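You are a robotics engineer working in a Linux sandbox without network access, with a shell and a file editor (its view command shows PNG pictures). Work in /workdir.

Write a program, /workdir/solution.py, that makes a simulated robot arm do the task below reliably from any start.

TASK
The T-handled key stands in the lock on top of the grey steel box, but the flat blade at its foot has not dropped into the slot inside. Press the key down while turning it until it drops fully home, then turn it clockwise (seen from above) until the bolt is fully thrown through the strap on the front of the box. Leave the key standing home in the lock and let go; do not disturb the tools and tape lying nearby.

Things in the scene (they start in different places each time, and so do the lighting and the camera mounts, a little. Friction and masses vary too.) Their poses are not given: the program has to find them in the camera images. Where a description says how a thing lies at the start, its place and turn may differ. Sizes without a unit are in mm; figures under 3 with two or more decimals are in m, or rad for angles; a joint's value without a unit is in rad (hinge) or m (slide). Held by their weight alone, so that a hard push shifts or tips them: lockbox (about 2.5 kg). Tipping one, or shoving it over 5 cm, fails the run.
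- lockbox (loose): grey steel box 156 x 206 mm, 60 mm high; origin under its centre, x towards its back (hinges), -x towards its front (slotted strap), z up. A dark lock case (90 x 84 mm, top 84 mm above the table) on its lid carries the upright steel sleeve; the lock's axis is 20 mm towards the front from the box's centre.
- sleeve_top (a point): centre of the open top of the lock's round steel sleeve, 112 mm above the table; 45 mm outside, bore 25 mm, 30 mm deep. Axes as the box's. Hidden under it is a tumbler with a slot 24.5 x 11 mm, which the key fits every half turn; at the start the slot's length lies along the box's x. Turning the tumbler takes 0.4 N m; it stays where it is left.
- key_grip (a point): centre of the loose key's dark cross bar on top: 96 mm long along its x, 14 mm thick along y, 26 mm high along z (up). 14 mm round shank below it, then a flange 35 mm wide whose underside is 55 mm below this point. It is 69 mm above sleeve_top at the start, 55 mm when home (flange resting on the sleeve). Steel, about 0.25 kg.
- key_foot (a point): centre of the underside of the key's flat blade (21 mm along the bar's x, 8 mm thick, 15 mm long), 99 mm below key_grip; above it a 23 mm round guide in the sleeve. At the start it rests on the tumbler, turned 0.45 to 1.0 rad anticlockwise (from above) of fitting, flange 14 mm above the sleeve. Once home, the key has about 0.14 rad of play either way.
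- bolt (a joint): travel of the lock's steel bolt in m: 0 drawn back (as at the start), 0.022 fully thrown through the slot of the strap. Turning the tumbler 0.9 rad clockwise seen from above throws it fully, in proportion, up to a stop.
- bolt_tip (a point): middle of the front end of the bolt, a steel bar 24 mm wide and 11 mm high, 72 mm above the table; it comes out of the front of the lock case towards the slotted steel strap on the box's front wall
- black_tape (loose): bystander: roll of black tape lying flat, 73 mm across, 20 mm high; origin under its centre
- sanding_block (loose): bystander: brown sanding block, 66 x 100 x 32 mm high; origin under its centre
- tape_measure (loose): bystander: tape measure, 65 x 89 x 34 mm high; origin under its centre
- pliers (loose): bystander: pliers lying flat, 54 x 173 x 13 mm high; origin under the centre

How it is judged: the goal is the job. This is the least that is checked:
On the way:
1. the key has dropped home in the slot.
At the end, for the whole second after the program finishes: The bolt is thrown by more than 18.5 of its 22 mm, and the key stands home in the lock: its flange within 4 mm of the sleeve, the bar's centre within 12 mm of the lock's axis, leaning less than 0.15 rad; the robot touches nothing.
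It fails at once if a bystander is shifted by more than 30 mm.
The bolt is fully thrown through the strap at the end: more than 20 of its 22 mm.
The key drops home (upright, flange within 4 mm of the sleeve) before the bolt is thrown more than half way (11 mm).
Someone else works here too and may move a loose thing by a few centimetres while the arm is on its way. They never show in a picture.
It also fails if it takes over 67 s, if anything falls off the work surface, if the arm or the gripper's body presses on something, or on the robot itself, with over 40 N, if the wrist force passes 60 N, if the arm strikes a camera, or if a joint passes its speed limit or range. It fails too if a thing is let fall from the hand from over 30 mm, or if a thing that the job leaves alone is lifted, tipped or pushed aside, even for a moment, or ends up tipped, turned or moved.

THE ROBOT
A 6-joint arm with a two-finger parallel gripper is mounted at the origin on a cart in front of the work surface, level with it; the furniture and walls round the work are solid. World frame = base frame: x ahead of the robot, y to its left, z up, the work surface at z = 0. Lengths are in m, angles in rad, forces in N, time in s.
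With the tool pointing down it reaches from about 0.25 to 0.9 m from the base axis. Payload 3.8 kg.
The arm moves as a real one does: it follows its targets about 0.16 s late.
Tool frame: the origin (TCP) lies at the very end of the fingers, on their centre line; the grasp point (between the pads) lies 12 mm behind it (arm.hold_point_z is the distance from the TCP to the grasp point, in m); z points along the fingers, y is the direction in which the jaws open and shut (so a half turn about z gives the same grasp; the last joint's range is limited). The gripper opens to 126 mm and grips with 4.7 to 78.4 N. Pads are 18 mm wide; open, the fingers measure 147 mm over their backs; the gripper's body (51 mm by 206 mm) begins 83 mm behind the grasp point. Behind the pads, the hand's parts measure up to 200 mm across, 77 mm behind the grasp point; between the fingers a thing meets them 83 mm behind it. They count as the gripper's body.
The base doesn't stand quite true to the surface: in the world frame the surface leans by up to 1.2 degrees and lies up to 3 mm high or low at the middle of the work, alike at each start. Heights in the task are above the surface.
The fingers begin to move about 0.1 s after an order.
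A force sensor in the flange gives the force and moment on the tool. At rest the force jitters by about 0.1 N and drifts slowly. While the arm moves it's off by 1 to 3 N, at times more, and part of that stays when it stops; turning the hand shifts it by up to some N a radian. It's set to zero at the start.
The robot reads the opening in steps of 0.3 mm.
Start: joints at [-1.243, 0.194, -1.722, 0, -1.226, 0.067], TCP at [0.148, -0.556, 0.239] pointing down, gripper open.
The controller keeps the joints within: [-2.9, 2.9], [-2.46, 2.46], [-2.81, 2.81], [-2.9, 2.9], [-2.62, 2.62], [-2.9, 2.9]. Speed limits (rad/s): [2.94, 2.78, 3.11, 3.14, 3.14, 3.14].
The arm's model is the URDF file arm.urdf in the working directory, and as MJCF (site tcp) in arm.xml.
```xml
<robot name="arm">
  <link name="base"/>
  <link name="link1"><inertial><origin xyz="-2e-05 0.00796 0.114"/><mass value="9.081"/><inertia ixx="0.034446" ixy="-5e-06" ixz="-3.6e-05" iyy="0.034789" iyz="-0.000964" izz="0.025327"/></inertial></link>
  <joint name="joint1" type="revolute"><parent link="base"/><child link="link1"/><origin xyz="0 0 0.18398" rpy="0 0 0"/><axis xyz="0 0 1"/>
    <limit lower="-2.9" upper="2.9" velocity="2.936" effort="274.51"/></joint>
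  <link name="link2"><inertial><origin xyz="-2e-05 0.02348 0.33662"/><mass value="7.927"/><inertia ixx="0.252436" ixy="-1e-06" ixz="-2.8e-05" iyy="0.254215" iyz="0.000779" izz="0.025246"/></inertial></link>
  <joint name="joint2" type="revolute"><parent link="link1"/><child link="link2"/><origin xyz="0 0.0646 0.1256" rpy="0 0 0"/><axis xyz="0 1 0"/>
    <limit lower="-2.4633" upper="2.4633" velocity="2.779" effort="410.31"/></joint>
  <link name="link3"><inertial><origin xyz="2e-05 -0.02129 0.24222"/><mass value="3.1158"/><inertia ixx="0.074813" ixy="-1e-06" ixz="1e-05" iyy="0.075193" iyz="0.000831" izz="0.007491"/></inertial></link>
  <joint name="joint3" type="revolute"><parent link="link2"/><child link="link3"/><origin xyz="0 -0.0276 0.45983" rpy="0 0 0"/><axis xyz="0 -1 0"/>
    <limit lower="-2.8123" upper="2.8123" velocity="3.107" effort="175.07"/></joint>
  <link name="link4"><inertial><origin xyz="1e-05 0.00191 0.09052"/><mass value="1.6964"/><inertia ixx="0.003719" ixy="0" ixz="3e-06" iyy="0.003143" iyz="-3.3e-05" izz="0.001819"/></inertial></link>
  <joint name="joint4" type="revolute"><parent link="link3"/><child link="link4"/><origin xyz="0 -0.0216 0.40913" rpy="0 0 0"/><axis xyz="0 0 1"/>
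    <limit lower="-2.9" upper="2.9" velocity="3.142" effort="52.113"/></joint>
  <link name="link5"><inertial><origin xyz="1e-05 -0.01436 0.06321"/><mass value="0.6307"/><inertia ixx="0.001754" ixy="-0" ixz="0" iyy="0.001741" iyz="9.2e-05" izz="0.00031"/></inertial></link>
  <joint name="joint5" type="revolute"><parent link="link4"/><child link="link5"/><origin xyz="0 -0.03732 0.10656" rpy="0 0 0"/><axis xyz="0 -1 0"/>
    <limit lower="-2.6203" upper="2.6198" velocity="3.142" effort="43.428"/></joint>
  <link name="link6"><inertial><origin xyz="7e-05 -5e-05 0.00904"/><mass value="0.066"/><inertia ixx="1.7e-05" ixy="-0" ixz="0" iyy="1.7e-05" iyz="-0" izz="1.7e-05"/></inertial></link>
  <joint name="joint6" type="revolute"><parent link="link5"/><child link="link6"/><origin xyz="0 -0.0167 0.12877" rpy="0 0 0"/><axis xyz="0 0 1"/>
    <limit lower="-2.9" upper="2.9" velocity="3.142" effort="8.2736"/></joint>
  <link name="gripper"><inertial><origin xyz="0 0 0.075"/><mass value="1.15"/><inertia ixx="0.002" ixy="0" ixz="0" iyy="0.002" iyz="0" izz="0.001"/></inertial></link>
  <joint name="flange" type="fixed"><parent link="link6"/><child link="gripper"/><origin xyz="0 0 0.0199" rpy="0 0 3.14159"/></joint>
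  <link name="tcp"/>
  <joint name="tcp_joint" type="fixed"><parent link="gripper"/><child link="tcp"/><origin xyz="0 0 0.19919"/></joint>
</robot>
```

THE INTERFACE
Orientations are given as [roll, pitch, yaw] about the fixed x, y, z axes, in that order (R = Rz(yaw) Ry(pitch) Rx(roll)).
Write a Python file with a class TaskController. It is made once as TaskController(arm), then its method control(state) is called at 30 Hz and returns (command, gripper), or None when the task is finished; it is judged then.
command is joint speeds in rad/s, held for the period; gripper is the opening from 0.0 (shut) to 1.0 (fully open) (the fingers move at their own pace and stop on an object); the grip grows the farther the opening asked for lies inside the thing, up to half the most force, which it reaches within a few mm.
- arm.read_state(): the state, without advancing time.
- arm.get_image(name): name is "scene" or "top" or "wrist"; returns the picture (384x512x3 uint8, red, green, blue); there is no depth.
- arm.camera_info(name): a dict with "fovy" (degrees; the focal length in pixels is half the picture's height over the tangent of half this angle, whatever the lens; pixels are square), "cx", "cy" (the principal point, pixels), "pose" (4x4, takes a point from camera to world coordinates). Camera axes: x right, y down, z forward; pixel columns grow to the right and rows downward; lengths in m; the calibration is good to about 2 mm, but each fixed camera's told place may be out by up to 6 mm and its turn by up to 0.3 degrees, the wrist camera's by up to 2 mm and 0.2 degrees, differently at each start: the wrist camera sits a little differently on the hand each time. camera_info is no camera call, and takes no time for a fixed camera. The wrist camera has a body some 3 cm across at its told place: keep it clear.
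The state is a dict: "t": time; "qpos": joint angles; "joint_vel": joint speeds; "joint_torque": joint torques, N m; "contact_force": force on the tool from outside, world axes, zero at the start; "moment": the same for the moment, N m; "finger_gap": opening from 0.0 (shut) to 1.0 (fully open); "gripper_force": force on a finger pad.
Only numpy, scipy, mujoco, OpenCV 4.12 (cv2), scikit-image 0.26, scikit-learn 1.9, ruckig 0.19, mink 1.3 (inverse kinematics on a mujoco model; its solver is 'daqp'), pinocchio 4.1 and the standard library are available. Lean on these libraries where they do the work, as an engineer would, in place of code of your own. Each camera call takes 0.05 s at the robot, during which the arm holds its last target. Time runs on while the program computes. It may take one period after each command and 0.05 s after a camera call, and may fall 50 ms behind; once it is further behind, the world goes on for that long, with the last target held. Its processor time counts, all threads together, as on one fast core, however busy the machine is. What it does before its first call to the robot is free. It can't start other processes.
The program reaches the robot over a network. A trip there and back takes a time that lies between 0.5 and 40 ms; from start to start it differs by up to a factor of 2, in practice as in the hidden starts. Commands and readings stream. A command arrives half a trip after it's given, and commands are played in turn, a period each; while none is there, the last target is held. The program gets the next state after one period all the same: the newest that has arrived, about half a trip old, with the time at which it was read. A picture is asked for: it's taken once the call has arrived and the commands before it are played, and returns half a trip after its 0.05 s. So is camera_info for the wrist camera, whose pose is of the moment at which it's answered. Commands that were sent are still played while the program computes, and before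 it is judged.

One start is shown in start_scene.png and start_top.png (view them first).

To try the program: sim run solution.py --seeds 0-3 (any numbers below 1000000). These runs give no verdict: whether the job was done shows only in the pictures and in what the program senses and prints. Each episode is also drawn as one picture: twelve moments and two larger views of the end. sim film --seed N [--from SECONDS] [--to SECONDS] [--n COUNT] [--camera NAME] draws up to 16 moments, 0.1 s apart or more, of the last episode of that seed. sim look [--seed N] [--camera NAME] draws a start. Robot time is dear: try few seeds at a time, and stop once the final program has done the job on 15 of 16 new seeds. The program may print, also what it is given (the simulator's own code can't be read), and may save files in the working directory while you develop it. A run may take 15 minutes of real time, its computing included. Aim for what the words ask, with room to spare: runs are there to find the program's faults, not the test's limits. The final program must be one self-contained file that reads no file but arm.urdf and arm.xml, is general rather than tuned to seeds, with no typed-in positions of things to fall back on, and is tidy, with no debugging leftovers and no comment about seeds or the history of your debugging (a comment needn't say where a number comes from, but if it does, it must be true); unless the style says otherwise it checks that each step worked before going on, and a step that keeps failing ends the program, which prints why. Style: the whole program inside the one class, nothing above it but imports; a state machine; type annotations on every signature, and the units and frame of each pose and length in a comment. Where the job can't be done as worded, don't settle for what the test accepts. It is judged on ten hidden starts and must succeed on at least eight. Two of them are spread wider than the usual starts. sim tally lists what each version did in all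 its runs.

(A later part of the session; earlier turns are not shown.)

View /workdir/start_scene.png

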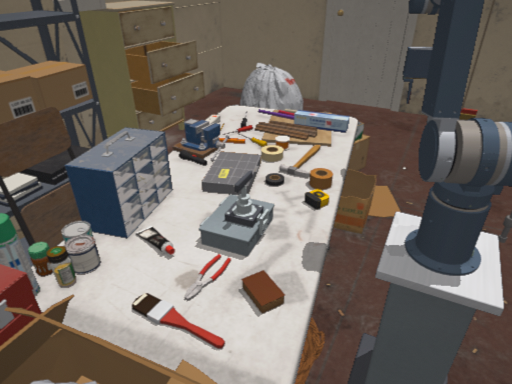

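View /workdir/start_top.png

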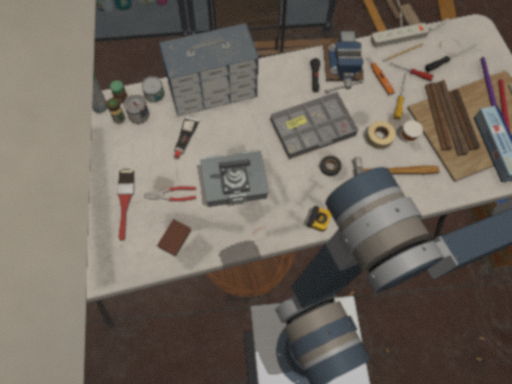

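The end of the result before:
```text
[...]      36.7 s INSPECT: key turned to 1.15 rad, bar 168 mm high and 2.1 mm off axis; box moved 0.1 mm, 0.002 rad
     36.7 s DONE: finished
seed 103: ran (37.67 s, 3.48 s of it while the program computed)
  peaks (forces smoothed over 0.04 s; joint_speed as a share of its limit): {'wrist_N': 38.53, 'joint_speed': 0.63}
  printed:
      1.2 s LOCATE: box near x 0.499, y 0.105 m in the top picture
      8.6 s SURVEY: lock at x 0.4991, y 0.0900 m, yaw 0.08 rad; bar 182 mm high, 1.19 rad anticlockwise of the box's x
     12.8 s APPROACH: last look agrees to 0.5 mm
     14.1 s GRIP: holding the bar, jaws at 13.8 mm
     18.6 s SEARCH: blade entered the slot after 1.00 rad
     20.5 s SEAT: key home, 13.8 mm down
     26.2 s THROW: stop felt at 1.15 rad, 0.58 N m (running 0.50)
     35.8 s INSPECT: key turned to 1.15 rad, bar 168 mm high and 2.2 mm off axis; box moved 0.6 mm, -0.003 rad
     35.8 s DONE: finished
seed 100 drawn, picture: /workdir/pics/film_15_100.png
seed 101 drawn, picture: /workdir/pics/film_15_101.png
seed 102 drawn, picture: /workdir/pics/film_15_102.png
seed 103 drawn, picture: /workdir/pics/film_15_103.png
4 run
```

```bash
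cd /workdir; python - <<'E'
s=open('solution.py').read()
def rep(a,b):
    global s
    assert s.count(a)==1,a
    s=s.replace(a,b)
rep("THROW_PRESS = 23.0","THROW_PRESS = 21.0")
rep("MAX_FORCE = 40.0","MAX_FORCE = 45.0")
rep("""        return self.YIELD * (press - force) + self.FOLLOW_SPEED * np.clip(1.0 - 2 * force / press, 0.0, 1.0)""",
"""        follow = self.FOLLOW_SPEED * np.clip(1.0 - force / self.LIGHT_TOUCH, 0.0, 1.0)
        relief = 2 * self.YIELD * max(0.0, force - press - self.LIGHT_TOUCH)  # sticking joints overshoot
        return self.YIELD * (press - force) + follow - relief""")
rep("    SIDE_SLACK =","    LIGHT_TOUCH = 4.5     # N\n    SIDE_SLACK =")
rep("self._wrench()[2] > self.SEARCH_PRESS / 2","self._wrench()[2] > self.LIGHT_TOUCH")
open('solution.py','w').write(s)
E
sim run solution.py --seeds 200-203 | tee f1.txt | grep -v -E "LOCATE|APPROACH: last|GRIP: hold"
```

```text
seed 200: ran (38.06 s, 3.4 s of it while the program computed)
  peaks (forces smoothed over 0.04 s; joint_speed as a share of its limit): {'wrist_N': 26.2, 'joint_speed': 0.63}
  printed:
      8.6 s SURVEY: lock at x 0.5145, y 0.1014 m, yaw -0.43 rad; bar 182 mm high, 1.47 rad anticlockwise of the box's x
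     19.4 s SEARCH: blade entered the slot after 1.31 rad
     21.5 s SEAT: key home, 13.6 mm down
     26.9 s THROW: stop felt at 1.15 rad, 0.57 N m (running 0.48)
     36.2 s INSPECT: key turned to 1.15 rad, bar 168 mm high and 2.4 mm off axis; box moved 0.1 mm, -0.001 rad
     36.2 s DONE: finished
seed 201: ran (37.86 s, 3.52 s of it while the program computed)
  peaks (forces smoothed over 0.04 s; joint_speed as a share of its limit): {'wrist_N': 24.85, 'joint_speed': 0.63}
  printed:
      8.8 s SURVEY: lock at x 0.4819, y 0.1689 m, yaw -0.69 rad; bar 181 mm high, 1.37 rad anticlockwise of the box's x
     19.7 s SEARCH: blade entered the slot after 1.16 rad
     21.8 s SEAT: key home, 13.7 mm down
     27.1 s THROW: stop felt at 1.14 rad, 0.54 N m (running 0.46)
     36.0 s INSPECT: key turned to 1.14 rad, bar 167 mm high and 2.4 mm off axis; box moved 0.2 mm, 0.001 rad
     36.0 s DONE: finished
seed 202: ran (37.41 s, 3.45 s of it while the program computed)
  peaks (forces smoothed over 0.04 s; joint_speed as a share of its limit): {'wrist_N': 28.11, 'joint_speed': 0.63}
  printed:
      8.5 s SURVEY: lock at x 0.5085, y 0.0622 m, yaw -0.12 rad; bar 183 mm high, 1.19 rad anticlockwise of the box's x
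     18.8 s SEARCH: blade entered the slot after 0.99 rad
     20.6 s SEAT: key home, 13.8 mm down
     26.0 s THROW: stop felt at 1.15 rad, 0.57 N m (running 0.50)
     35.6 s INSPECT: key turned to 1.15 rad, bar 168 mm high and 2.0 mm off axis; box moved 0.0 mm, 0.000 rad
     35.6 s DONE: finished
seed 203: ran (37.71 s, 3.49 s of it while the program computed)
  peaks (forces smoothed over 0.04 s; joint_speed as a share of its limit): {'wrist_N': 28.29, 'joint_speed': 0.63}
  printed:
      8.8 s SURVEY: lock at x 0.4744, y 0.2361 m, yaw 0.00 rad; bar 184 mm high, 1.36 rad anticlockwise of the box's x
     18.9 s SEARCH: blade entered the slot after 1.19 rad
     20.9 s SEAT: key home, 13.7 mm down
     26.4 s THROW: stop felt at 1.15 rad, 0.57 N m (running 0.48)
     35.9 s INSPECT: key turned to 1.15 rad, bar 169 mm high and 2.1 mm off axis; box moved 0.4 mm, -0.000 rad
     35.9 s DONE: finished
seed 200 drawn, picture: /workdir/pics/film_19_200.png
seed 201 drawn, picture: /workdir/pics/film_19_201.png
seed 202 drawn, picture: /workdir/pics/film_19_202.png
seed 203 drawn, picture: /workdir/pics/film_19_203.png
4 run
```

```bash
cd /workdir; sim run solution.py --seeds 204-209 | tee f2.txt | grep -v -E "LOCATE|APPROACH: last|GRIP: hold|DONE|drawn"
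```

```text
seed 204: ran (38.07 s, 3.41 s of it while the program computed)
  peaks (forces smoothed over 0.04 s; joint_speed as a share of its limit): {'wrist_N': 37.81, 'joint_speed': 0.63}
  printed:
      8.7 s SURVEY: lock at x 0.4603, y 0.1757 m, yaw 0.35 rad; bar 181 mm high, 1.28 rad anticlockwise of the box's x
     18.9 s SEARCH: blade entered the slot after 1.07 rad
     21.1 s SEAT: key home, 13.8 mm down
     26.6 s THROW: stop felt at 1.14 rad, 0.59 N m (running 0.51)
     36.2 s INSPECT: key turned to 1.14 rad, bar 167 mm high and 2.3 mm off axis; box moved 0.6 mm, -0.004 rad
seed 205: ran (38.39 s, 3.42 s of it while the program computed)
  peaks (forces smoothed over 0.04 s; joint_speed as a share of its limit): {'wrist_N': 26.93, 'joint_speed': 0.63}
  printed:
      8.6 s SURVEY: lock at x 0.5147, y 0.1535 m, yaw -0.58 rad; bar 183 mm high, 1.52 rad anticlockwise of the box's x
     19.9 s SEARCH: blade entered the slot after 1.33 rad
     21.9 s SEAT: key home, 13.7 mm down
     27.5 s THROW: stop felt at 1.15 rad, 0.55 N m (running 0.48)
     36.6 s INSPECT: key turned to 1.14 rad, bar 168 mm high and 2.4 mm off axis; box moved 0.4 mm, -0.002 rad
seed 206: ran (38.78 s, 3.42 s of it while the program computed)
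  peaks (forces smoothed over 0.04 s; joint_speed as a share of its limit): {'wrist_N': 29.73, 'joint_speed': 0.63}
  printed:
      8.6 s SURVEY: lock at x 0.5840, y 0.1870 m, yaw -0.24 rad; bar 182 mm high, 1.52 rad anticlockwise of the box's x
     19.9 s SEARCH: blade entered the slot after 1.31 rad
     21.9 s SEAT: key home, 13.7 mm down
     27.6 s THROW: stop felt at 1.15 rad, 0.59 N m (running 0.52)
     36.9 s INSPECT: key turned to 1.14 rad, bar 168 mm high and 2.5 mm off axis; box moved 0.1 mm, -0.002 rad
seed 207: ran (37.71 s, 3.47 s of it while the program computed)
  peaks (forces smoothed over 0.04 s; joint_speed as a share of its limit): {'wrist_N': 33.38, 'joint_speed': 0.63}
  printed:
      8.7 s SURVEY: lock at x 0.5528, y 0.1706 m, yaw 0.12 rad; bar 182 mm high, 1.20 rad anticlockwise of the box's x
     18.8 s SEARCH: blade entered the slot after 1.00 rad
     20.9 s SEAT: key home, 13.7 mm down
     26.2 s THROW: stop felt at 1.14 rad, 0.58 N m (running 0.51)
     35.8 s INSPECT: key turned to 1.14 rad, bar 167 mm high and 2.1 mm off axis; box moved 0.4 mm, -0.003 rad
seed 208: ran (38.15 s, 3.41 s of it while the program computed)
  peaks (forces smoothed over 0.04 s; joint_speed as a share of its limit): {'wrist_N': 31.86, 'joint_speed': 0.63}
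  printed:
      8.4 s SURVEY: lock at x 0.5256, y 0.0168 m, yaw 0.20 rad; bar 184 mm high, 1.59 rad anticlockwise of the box's x
     19.1 s SEARCH: blade entered the slot after 1.39 rad
     21.3 s SEAT: key home, 13.8 mm down
     26.6 s THROW: stop felt at 1.14 rad, 0.59 N m (running 0.51)
     36.3 s INSPECT: key turned to 1.14 rad, bar 168 mm high and 2.0 mm off axis; box moved 0.1 mm, 0.000 rad
seed 209: ran (37.69 s, 3.28 s of it while the program computed)
  peaks (forces smoothed over 0.04 s; joint_speed as a share of its limit): {'wrist_N': 35.78, 'joint_speed': 0.63}
  printed:
      8.5 s SURVEY: lock at x 0.5998, y 0.1307 m, yaw 0.32 rad; bar 182 mm high, 1.40 rad anticlockwise of the box's x
     18.6 s SEARCH: blade entered the slot after 1.19 rad
     20.7 s SEAT: key home, 13.8 mm down
     26.2 s THROW: stop felt at 1.14 rad, 0.62 N m (running 0.55)
     35.9 s INSPECT: key turned to 1.14 rad, bar 169 mm high and 2.3 mm off axis; box moved 0.3 mm, -0.003 rad
6 run
```

```bash
cd /workdir; sim run solution.py --seeds 210-215 | tee f3.txt | grep -v -E "LOCATE|APPROACH: last|GRIP: hold|DONE|drawn"; grep -c "DONE: fin" f?.txt; sim tally
python - <<'E'
import cv2,numpy as np,re
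fs=[m for k in '123' for m in re.findall(r'picture: (\S+png)',open(f'f{k}.txt').read())]
o=[]
for f in fs:
    i=cv2.imread(f)[675+70:675+310,170:430];i=(255*(i/255.)**.6).astype('u1');i=cv2.resize(i,None,fx=1.9,fy=1.9,interpolation=cv2.INTER_CUBIC);cv2.putText(i,f[-7:-4],(5,20),0,.7,(0,0,255),2);o.append(i)
cv2.imwrite('m.png',np.vstack([np.hstack(o[k:k+4]) for k in range(0,16,4)]));print(fs[-1])
E
```

View /workdir/m.png

```text
seed 210: ran (39.84 s, 3.48 s of it while the program computed)
  peaks (forces smoothed over 0.04 s; joint_speed as a share of its limit): {'wrist_N': 30.46, 'joint_speed': 0.63}
  printed:
      8.6 s SURVEY: lock at x 0.4797, y 0.0957 m, yaw 0.18 rad; bar 184 mm high, 1.30 rad anticlockwise of the box's x
     19.2 s SEARCH: blade entered the slot after 1.06 rad
     21.8 s SEAT: key home, 13.8 mm down
     28.4 s THROW: stop felt at 1.15 rad, 0.62 N m (running 0.52)
     38.0 s INSPECT: key turned to 1.15 rad, bar 170 mm high and 2.2 mm off axis; box moved 0.2 mm, -0.001 rad
seed 211: ran (37.87 s, 3.51 s of it while the program computed)
  peaks (forces smoothed over 0.04 s; joint_speed as a share of its limit): {'wrist_N': 29.43, 'joint_speed': 0.63}
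  printed:
      8.7 s SURVEY: lock at x 0.5889, y 0.2046 m, yaw 0.21 rad; bar 181 mm high, 1.36 rad anticlockwise of the box's x
     18.7 s SEARCH: blade entered the slot after 1.17 rad
     20.8 s SEAT: key home, 13.9 mm down
     26.4 s THROW: stop felt at 1.15 rad, 0.58 N m (running 0.49)
     36.0 s INSPECT: key turned to 1.15 rad, bar 168 mm high and 2.1 mm off axis; box moved 0.2 mm, -0.000 rad
seed 212: ran (38.41 s, 3.43 s of it while the program computed)
  peaks (forces smoothed over 0.04 s; joint_speed as a share of its limit): {'wrist_N': 28.14, 'joint_speed': 0.63}
  printed:
      8.6 s SURVEY: lock at x 0.4669, y 0.1196 m, yaw 0.41 rad; bar 181 mm high, 1.40 rad anticlockwise of the box's x
     19.6 s SEARCH: blade entered the slot after 1.20 rad
     21.6 s SEAT: key home, 13.9 mm down
     26.8 s THROW: stop felt at 1.14 rad, 0.58 N m (running 0.50)
     36.6 s INSPECT: key turned to 1.14 rad, bar 168 mm high and 2.5 mm off axis; box moved 0.2 mm, -0.003 rad
seed 213: ran (39.11 s, 3.5 s of it while the program computed)
  peaks (forces smoothed over 0.04 s; joint_speed as a share of its limit): {'wrist_N': 29.95, 'joint_speed': 0.63}
  printed:
      8.7 s SURVEY: lock at x 0.6136, y 0.1601 m, yaw -0.35 rad; bar 183 mm high, 1.38 rad anticlockwise of the box's x
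     19.9 s SEARCH: blade entered the slot after 1.14 rad
     22.3 s SEAT: key home, 13.7 mm down
     27.9 s THROW: stop felt at 1.14 rad, 0.60 N m (running 0.53)
     37.3 s INSPECT: key turned to 1.14 rad, bar 168 mm high and 2.4 mm off axis; box moved 0.2 mm, -0.001 rad
seed 214: ran (39.04 s, 3.36 s of it while the program computed)
  peaks (forces smoothed over 0.04 s; joint_speed as a share of its limit): {'wrist_N': 28.84, 'joint_speed': 0.63}
  printed:
      8.7 s SURVEY: lock at x 0.4803, y 0.1827 m, yaw -0.03 rad; bar 182 mm high, 1.56 rad anticlockwise of the box's x
     20.4 s SEARCH: blade entered the slot after 1.42 rad
     22.4 s SEAT: key home, 13.7 mm down
     27.8 s THROW: stop felt at 1.15 rad, 0.55 N m (running 0.48)
     37.2 s INSPECT: key turned to 1.14 rad, bar 168 mm high and 2.2 mm off axis; box moved 1.3 mm, -0.009 rad
seed 215: ran (37.38 s, 3.48 s of it while the program computed)
  peaks (forces smoothed over 0.04 s; joint_speed as a share of its limit): {'wrist_N': 28.36, 'joint_speed': 0.63}
  printed:
      8.7 s SURVEY: lock at x 0.4922, y 0.1288 m, yaw 5.73 rad; bar 181 mm high, 1.26 rad anticlockwise of the box's x
     19.2 s SEARCH: blade entered the slot after 1.14 rad
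     21.2 s SEAT: key home, 13.6 mm down
     26.3 s THROW: stop felt at 1.14 rad, 0.57 N m (running 0.50)
     35.5 s INSPECT: key turned to 1.15 rad, bar 167 mm high and 2.5 mm off axis; box moved 0.2 mm, 0.003 rad
6 run
f1.txt:4
f2.txt:6
f3.txt:6
version 1, probe0.py: 1 runs, on seeds 1; peak wrist force 0 N, highest fall 0 mm, largest shift of a thing to be left alone 0 mm
version 2, probe1.py: 1 runs, on seeds 1; peak wrist force 1 N, highest fall 0 mm, largest shift of a thing to be left alone 0 mm
version 3, dbg.py: 1 runs, on seeds 2; peak wrist force 2 N, highest fall 0 mm, largest shift of a thing to be left alone 0 mm
version 4, dbg.py: 1 runs, on seeds 2; peak wrist force 15 N, highest fall 0 mm, largest shift of a thing to be left alone 0 mm
version 5, dbg.py: 4 runs, on seeds 3-6; peak wrist force 25 N, highest fall 0 mm, largest shift of a thing to be left alone 0 mm
version 6, dbgf.py: 1 runs, on seeds 14; peak wrist force 26 N, highest fall 0 mm, largest shift of a thing to be left alone 0 mm
version 7, dbg.py: 2 runs, on seeds 14-15; peak wrist force 35 N, highest fall 0 mm, largest shift of a thing to be left alone 0 mm
version 8, solution.py: 4 runs, on seeds 100-103; peak wrist force 38 N, highest fall 0 mm, largest shift of a thing to be left alone 0 mm
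version 9, solution.py as it stands: 16 runs, on seeds 200-215; peak wrist force 38 N, highest fall 0 mm, largest shift of a thing to be left alone 0 mm
/workdir/pics/film_31_215.png
```

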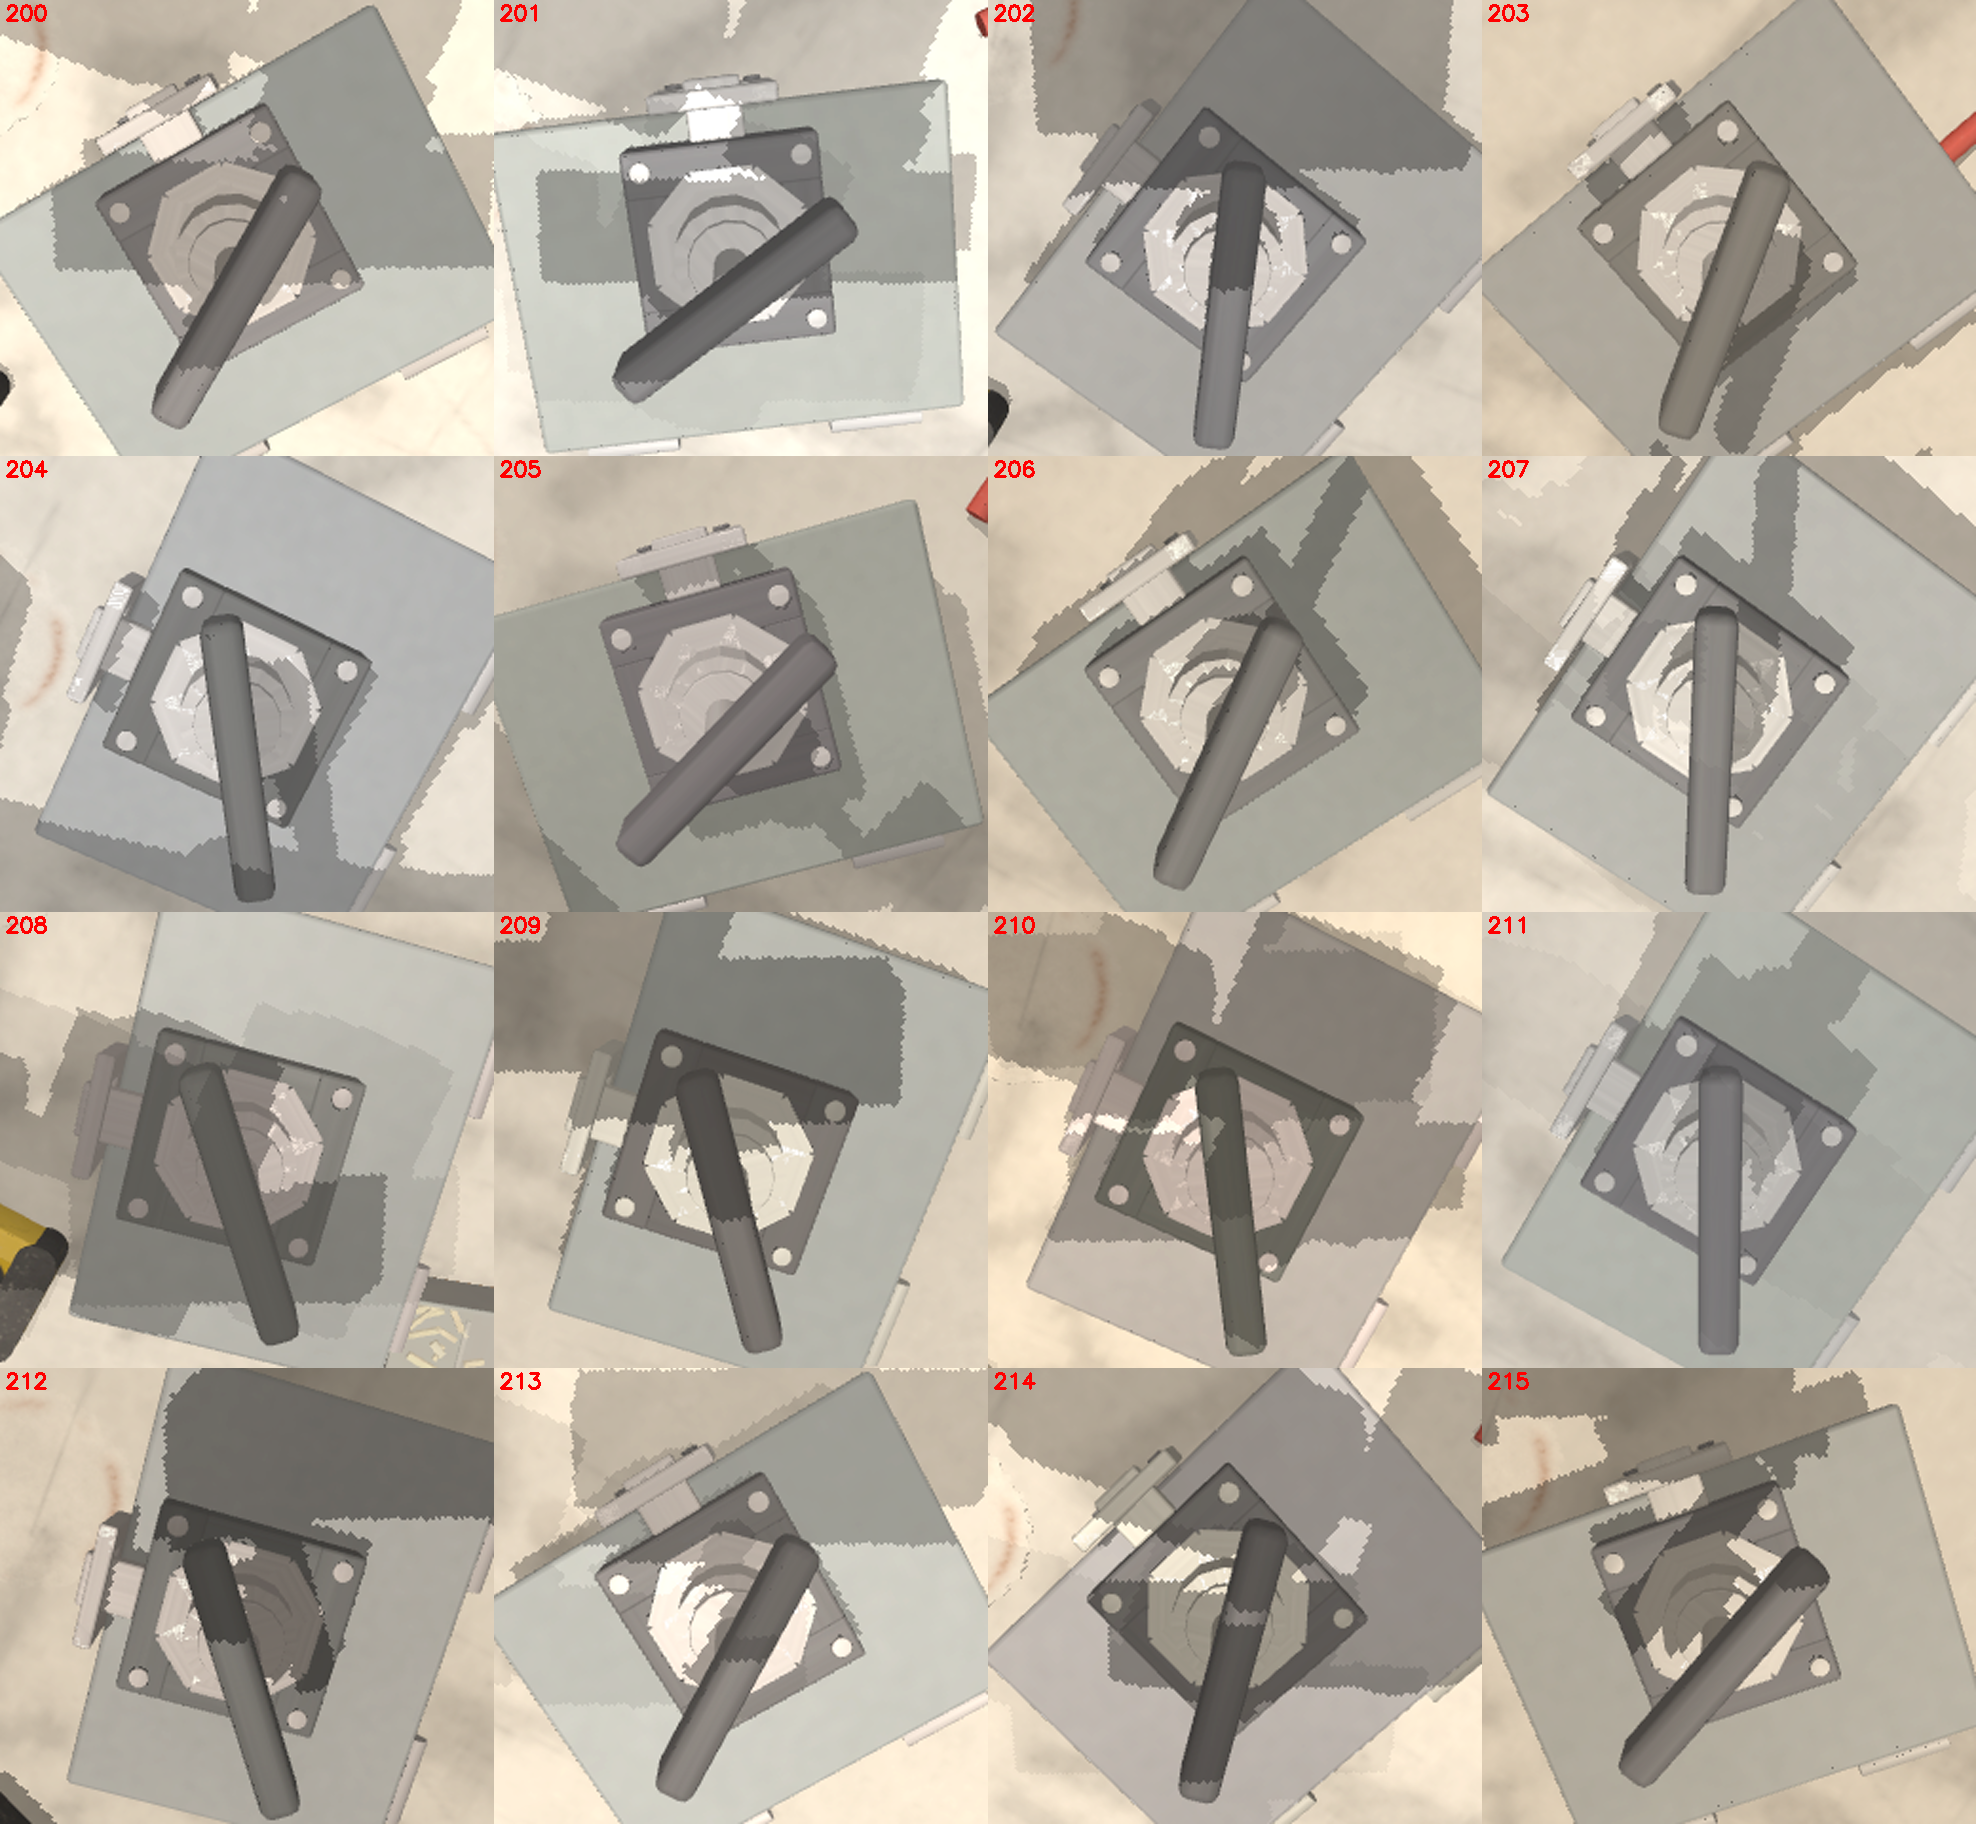

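```bash
cd /workdir; cat f?.txt | grep -c -E "trying|giving"; python - <<'E'
import re,numpy as np
t=''.join(open(f'f{k}.txt').read() for k in '123')
a=np.array(re.findall(r'near x (\S+), y (\S+) m',t),float);b=np.array(re.findall(r'lock at x (\S+), y (\S+) m',t),float)
print(np.round(np.linalg.norm(a-b,axis=1)*1e3))
E
mkdir -p dev; mv t?.py probe?.py dbg*.py fault.py keep.py pl.py plot.py *.txt m.png z.png b.png data dev/; ls; sim tally solution.py | tail -1
```

```text
0
[ 6.  5.  9. 10.  6.  1.  4.  3.  3.  8.  9.  6.  2.  5.  4.  4.]
arm.urdf
arm.xml
dev
pics
solution.py
start_scene.png
start_top.png
version 9, solution.py as it stands: 16 runs, on seeds 200-215; peak wrist force 38 N, highest fall 0 mm, largest shift of a thing to be left alone 0 mm
```

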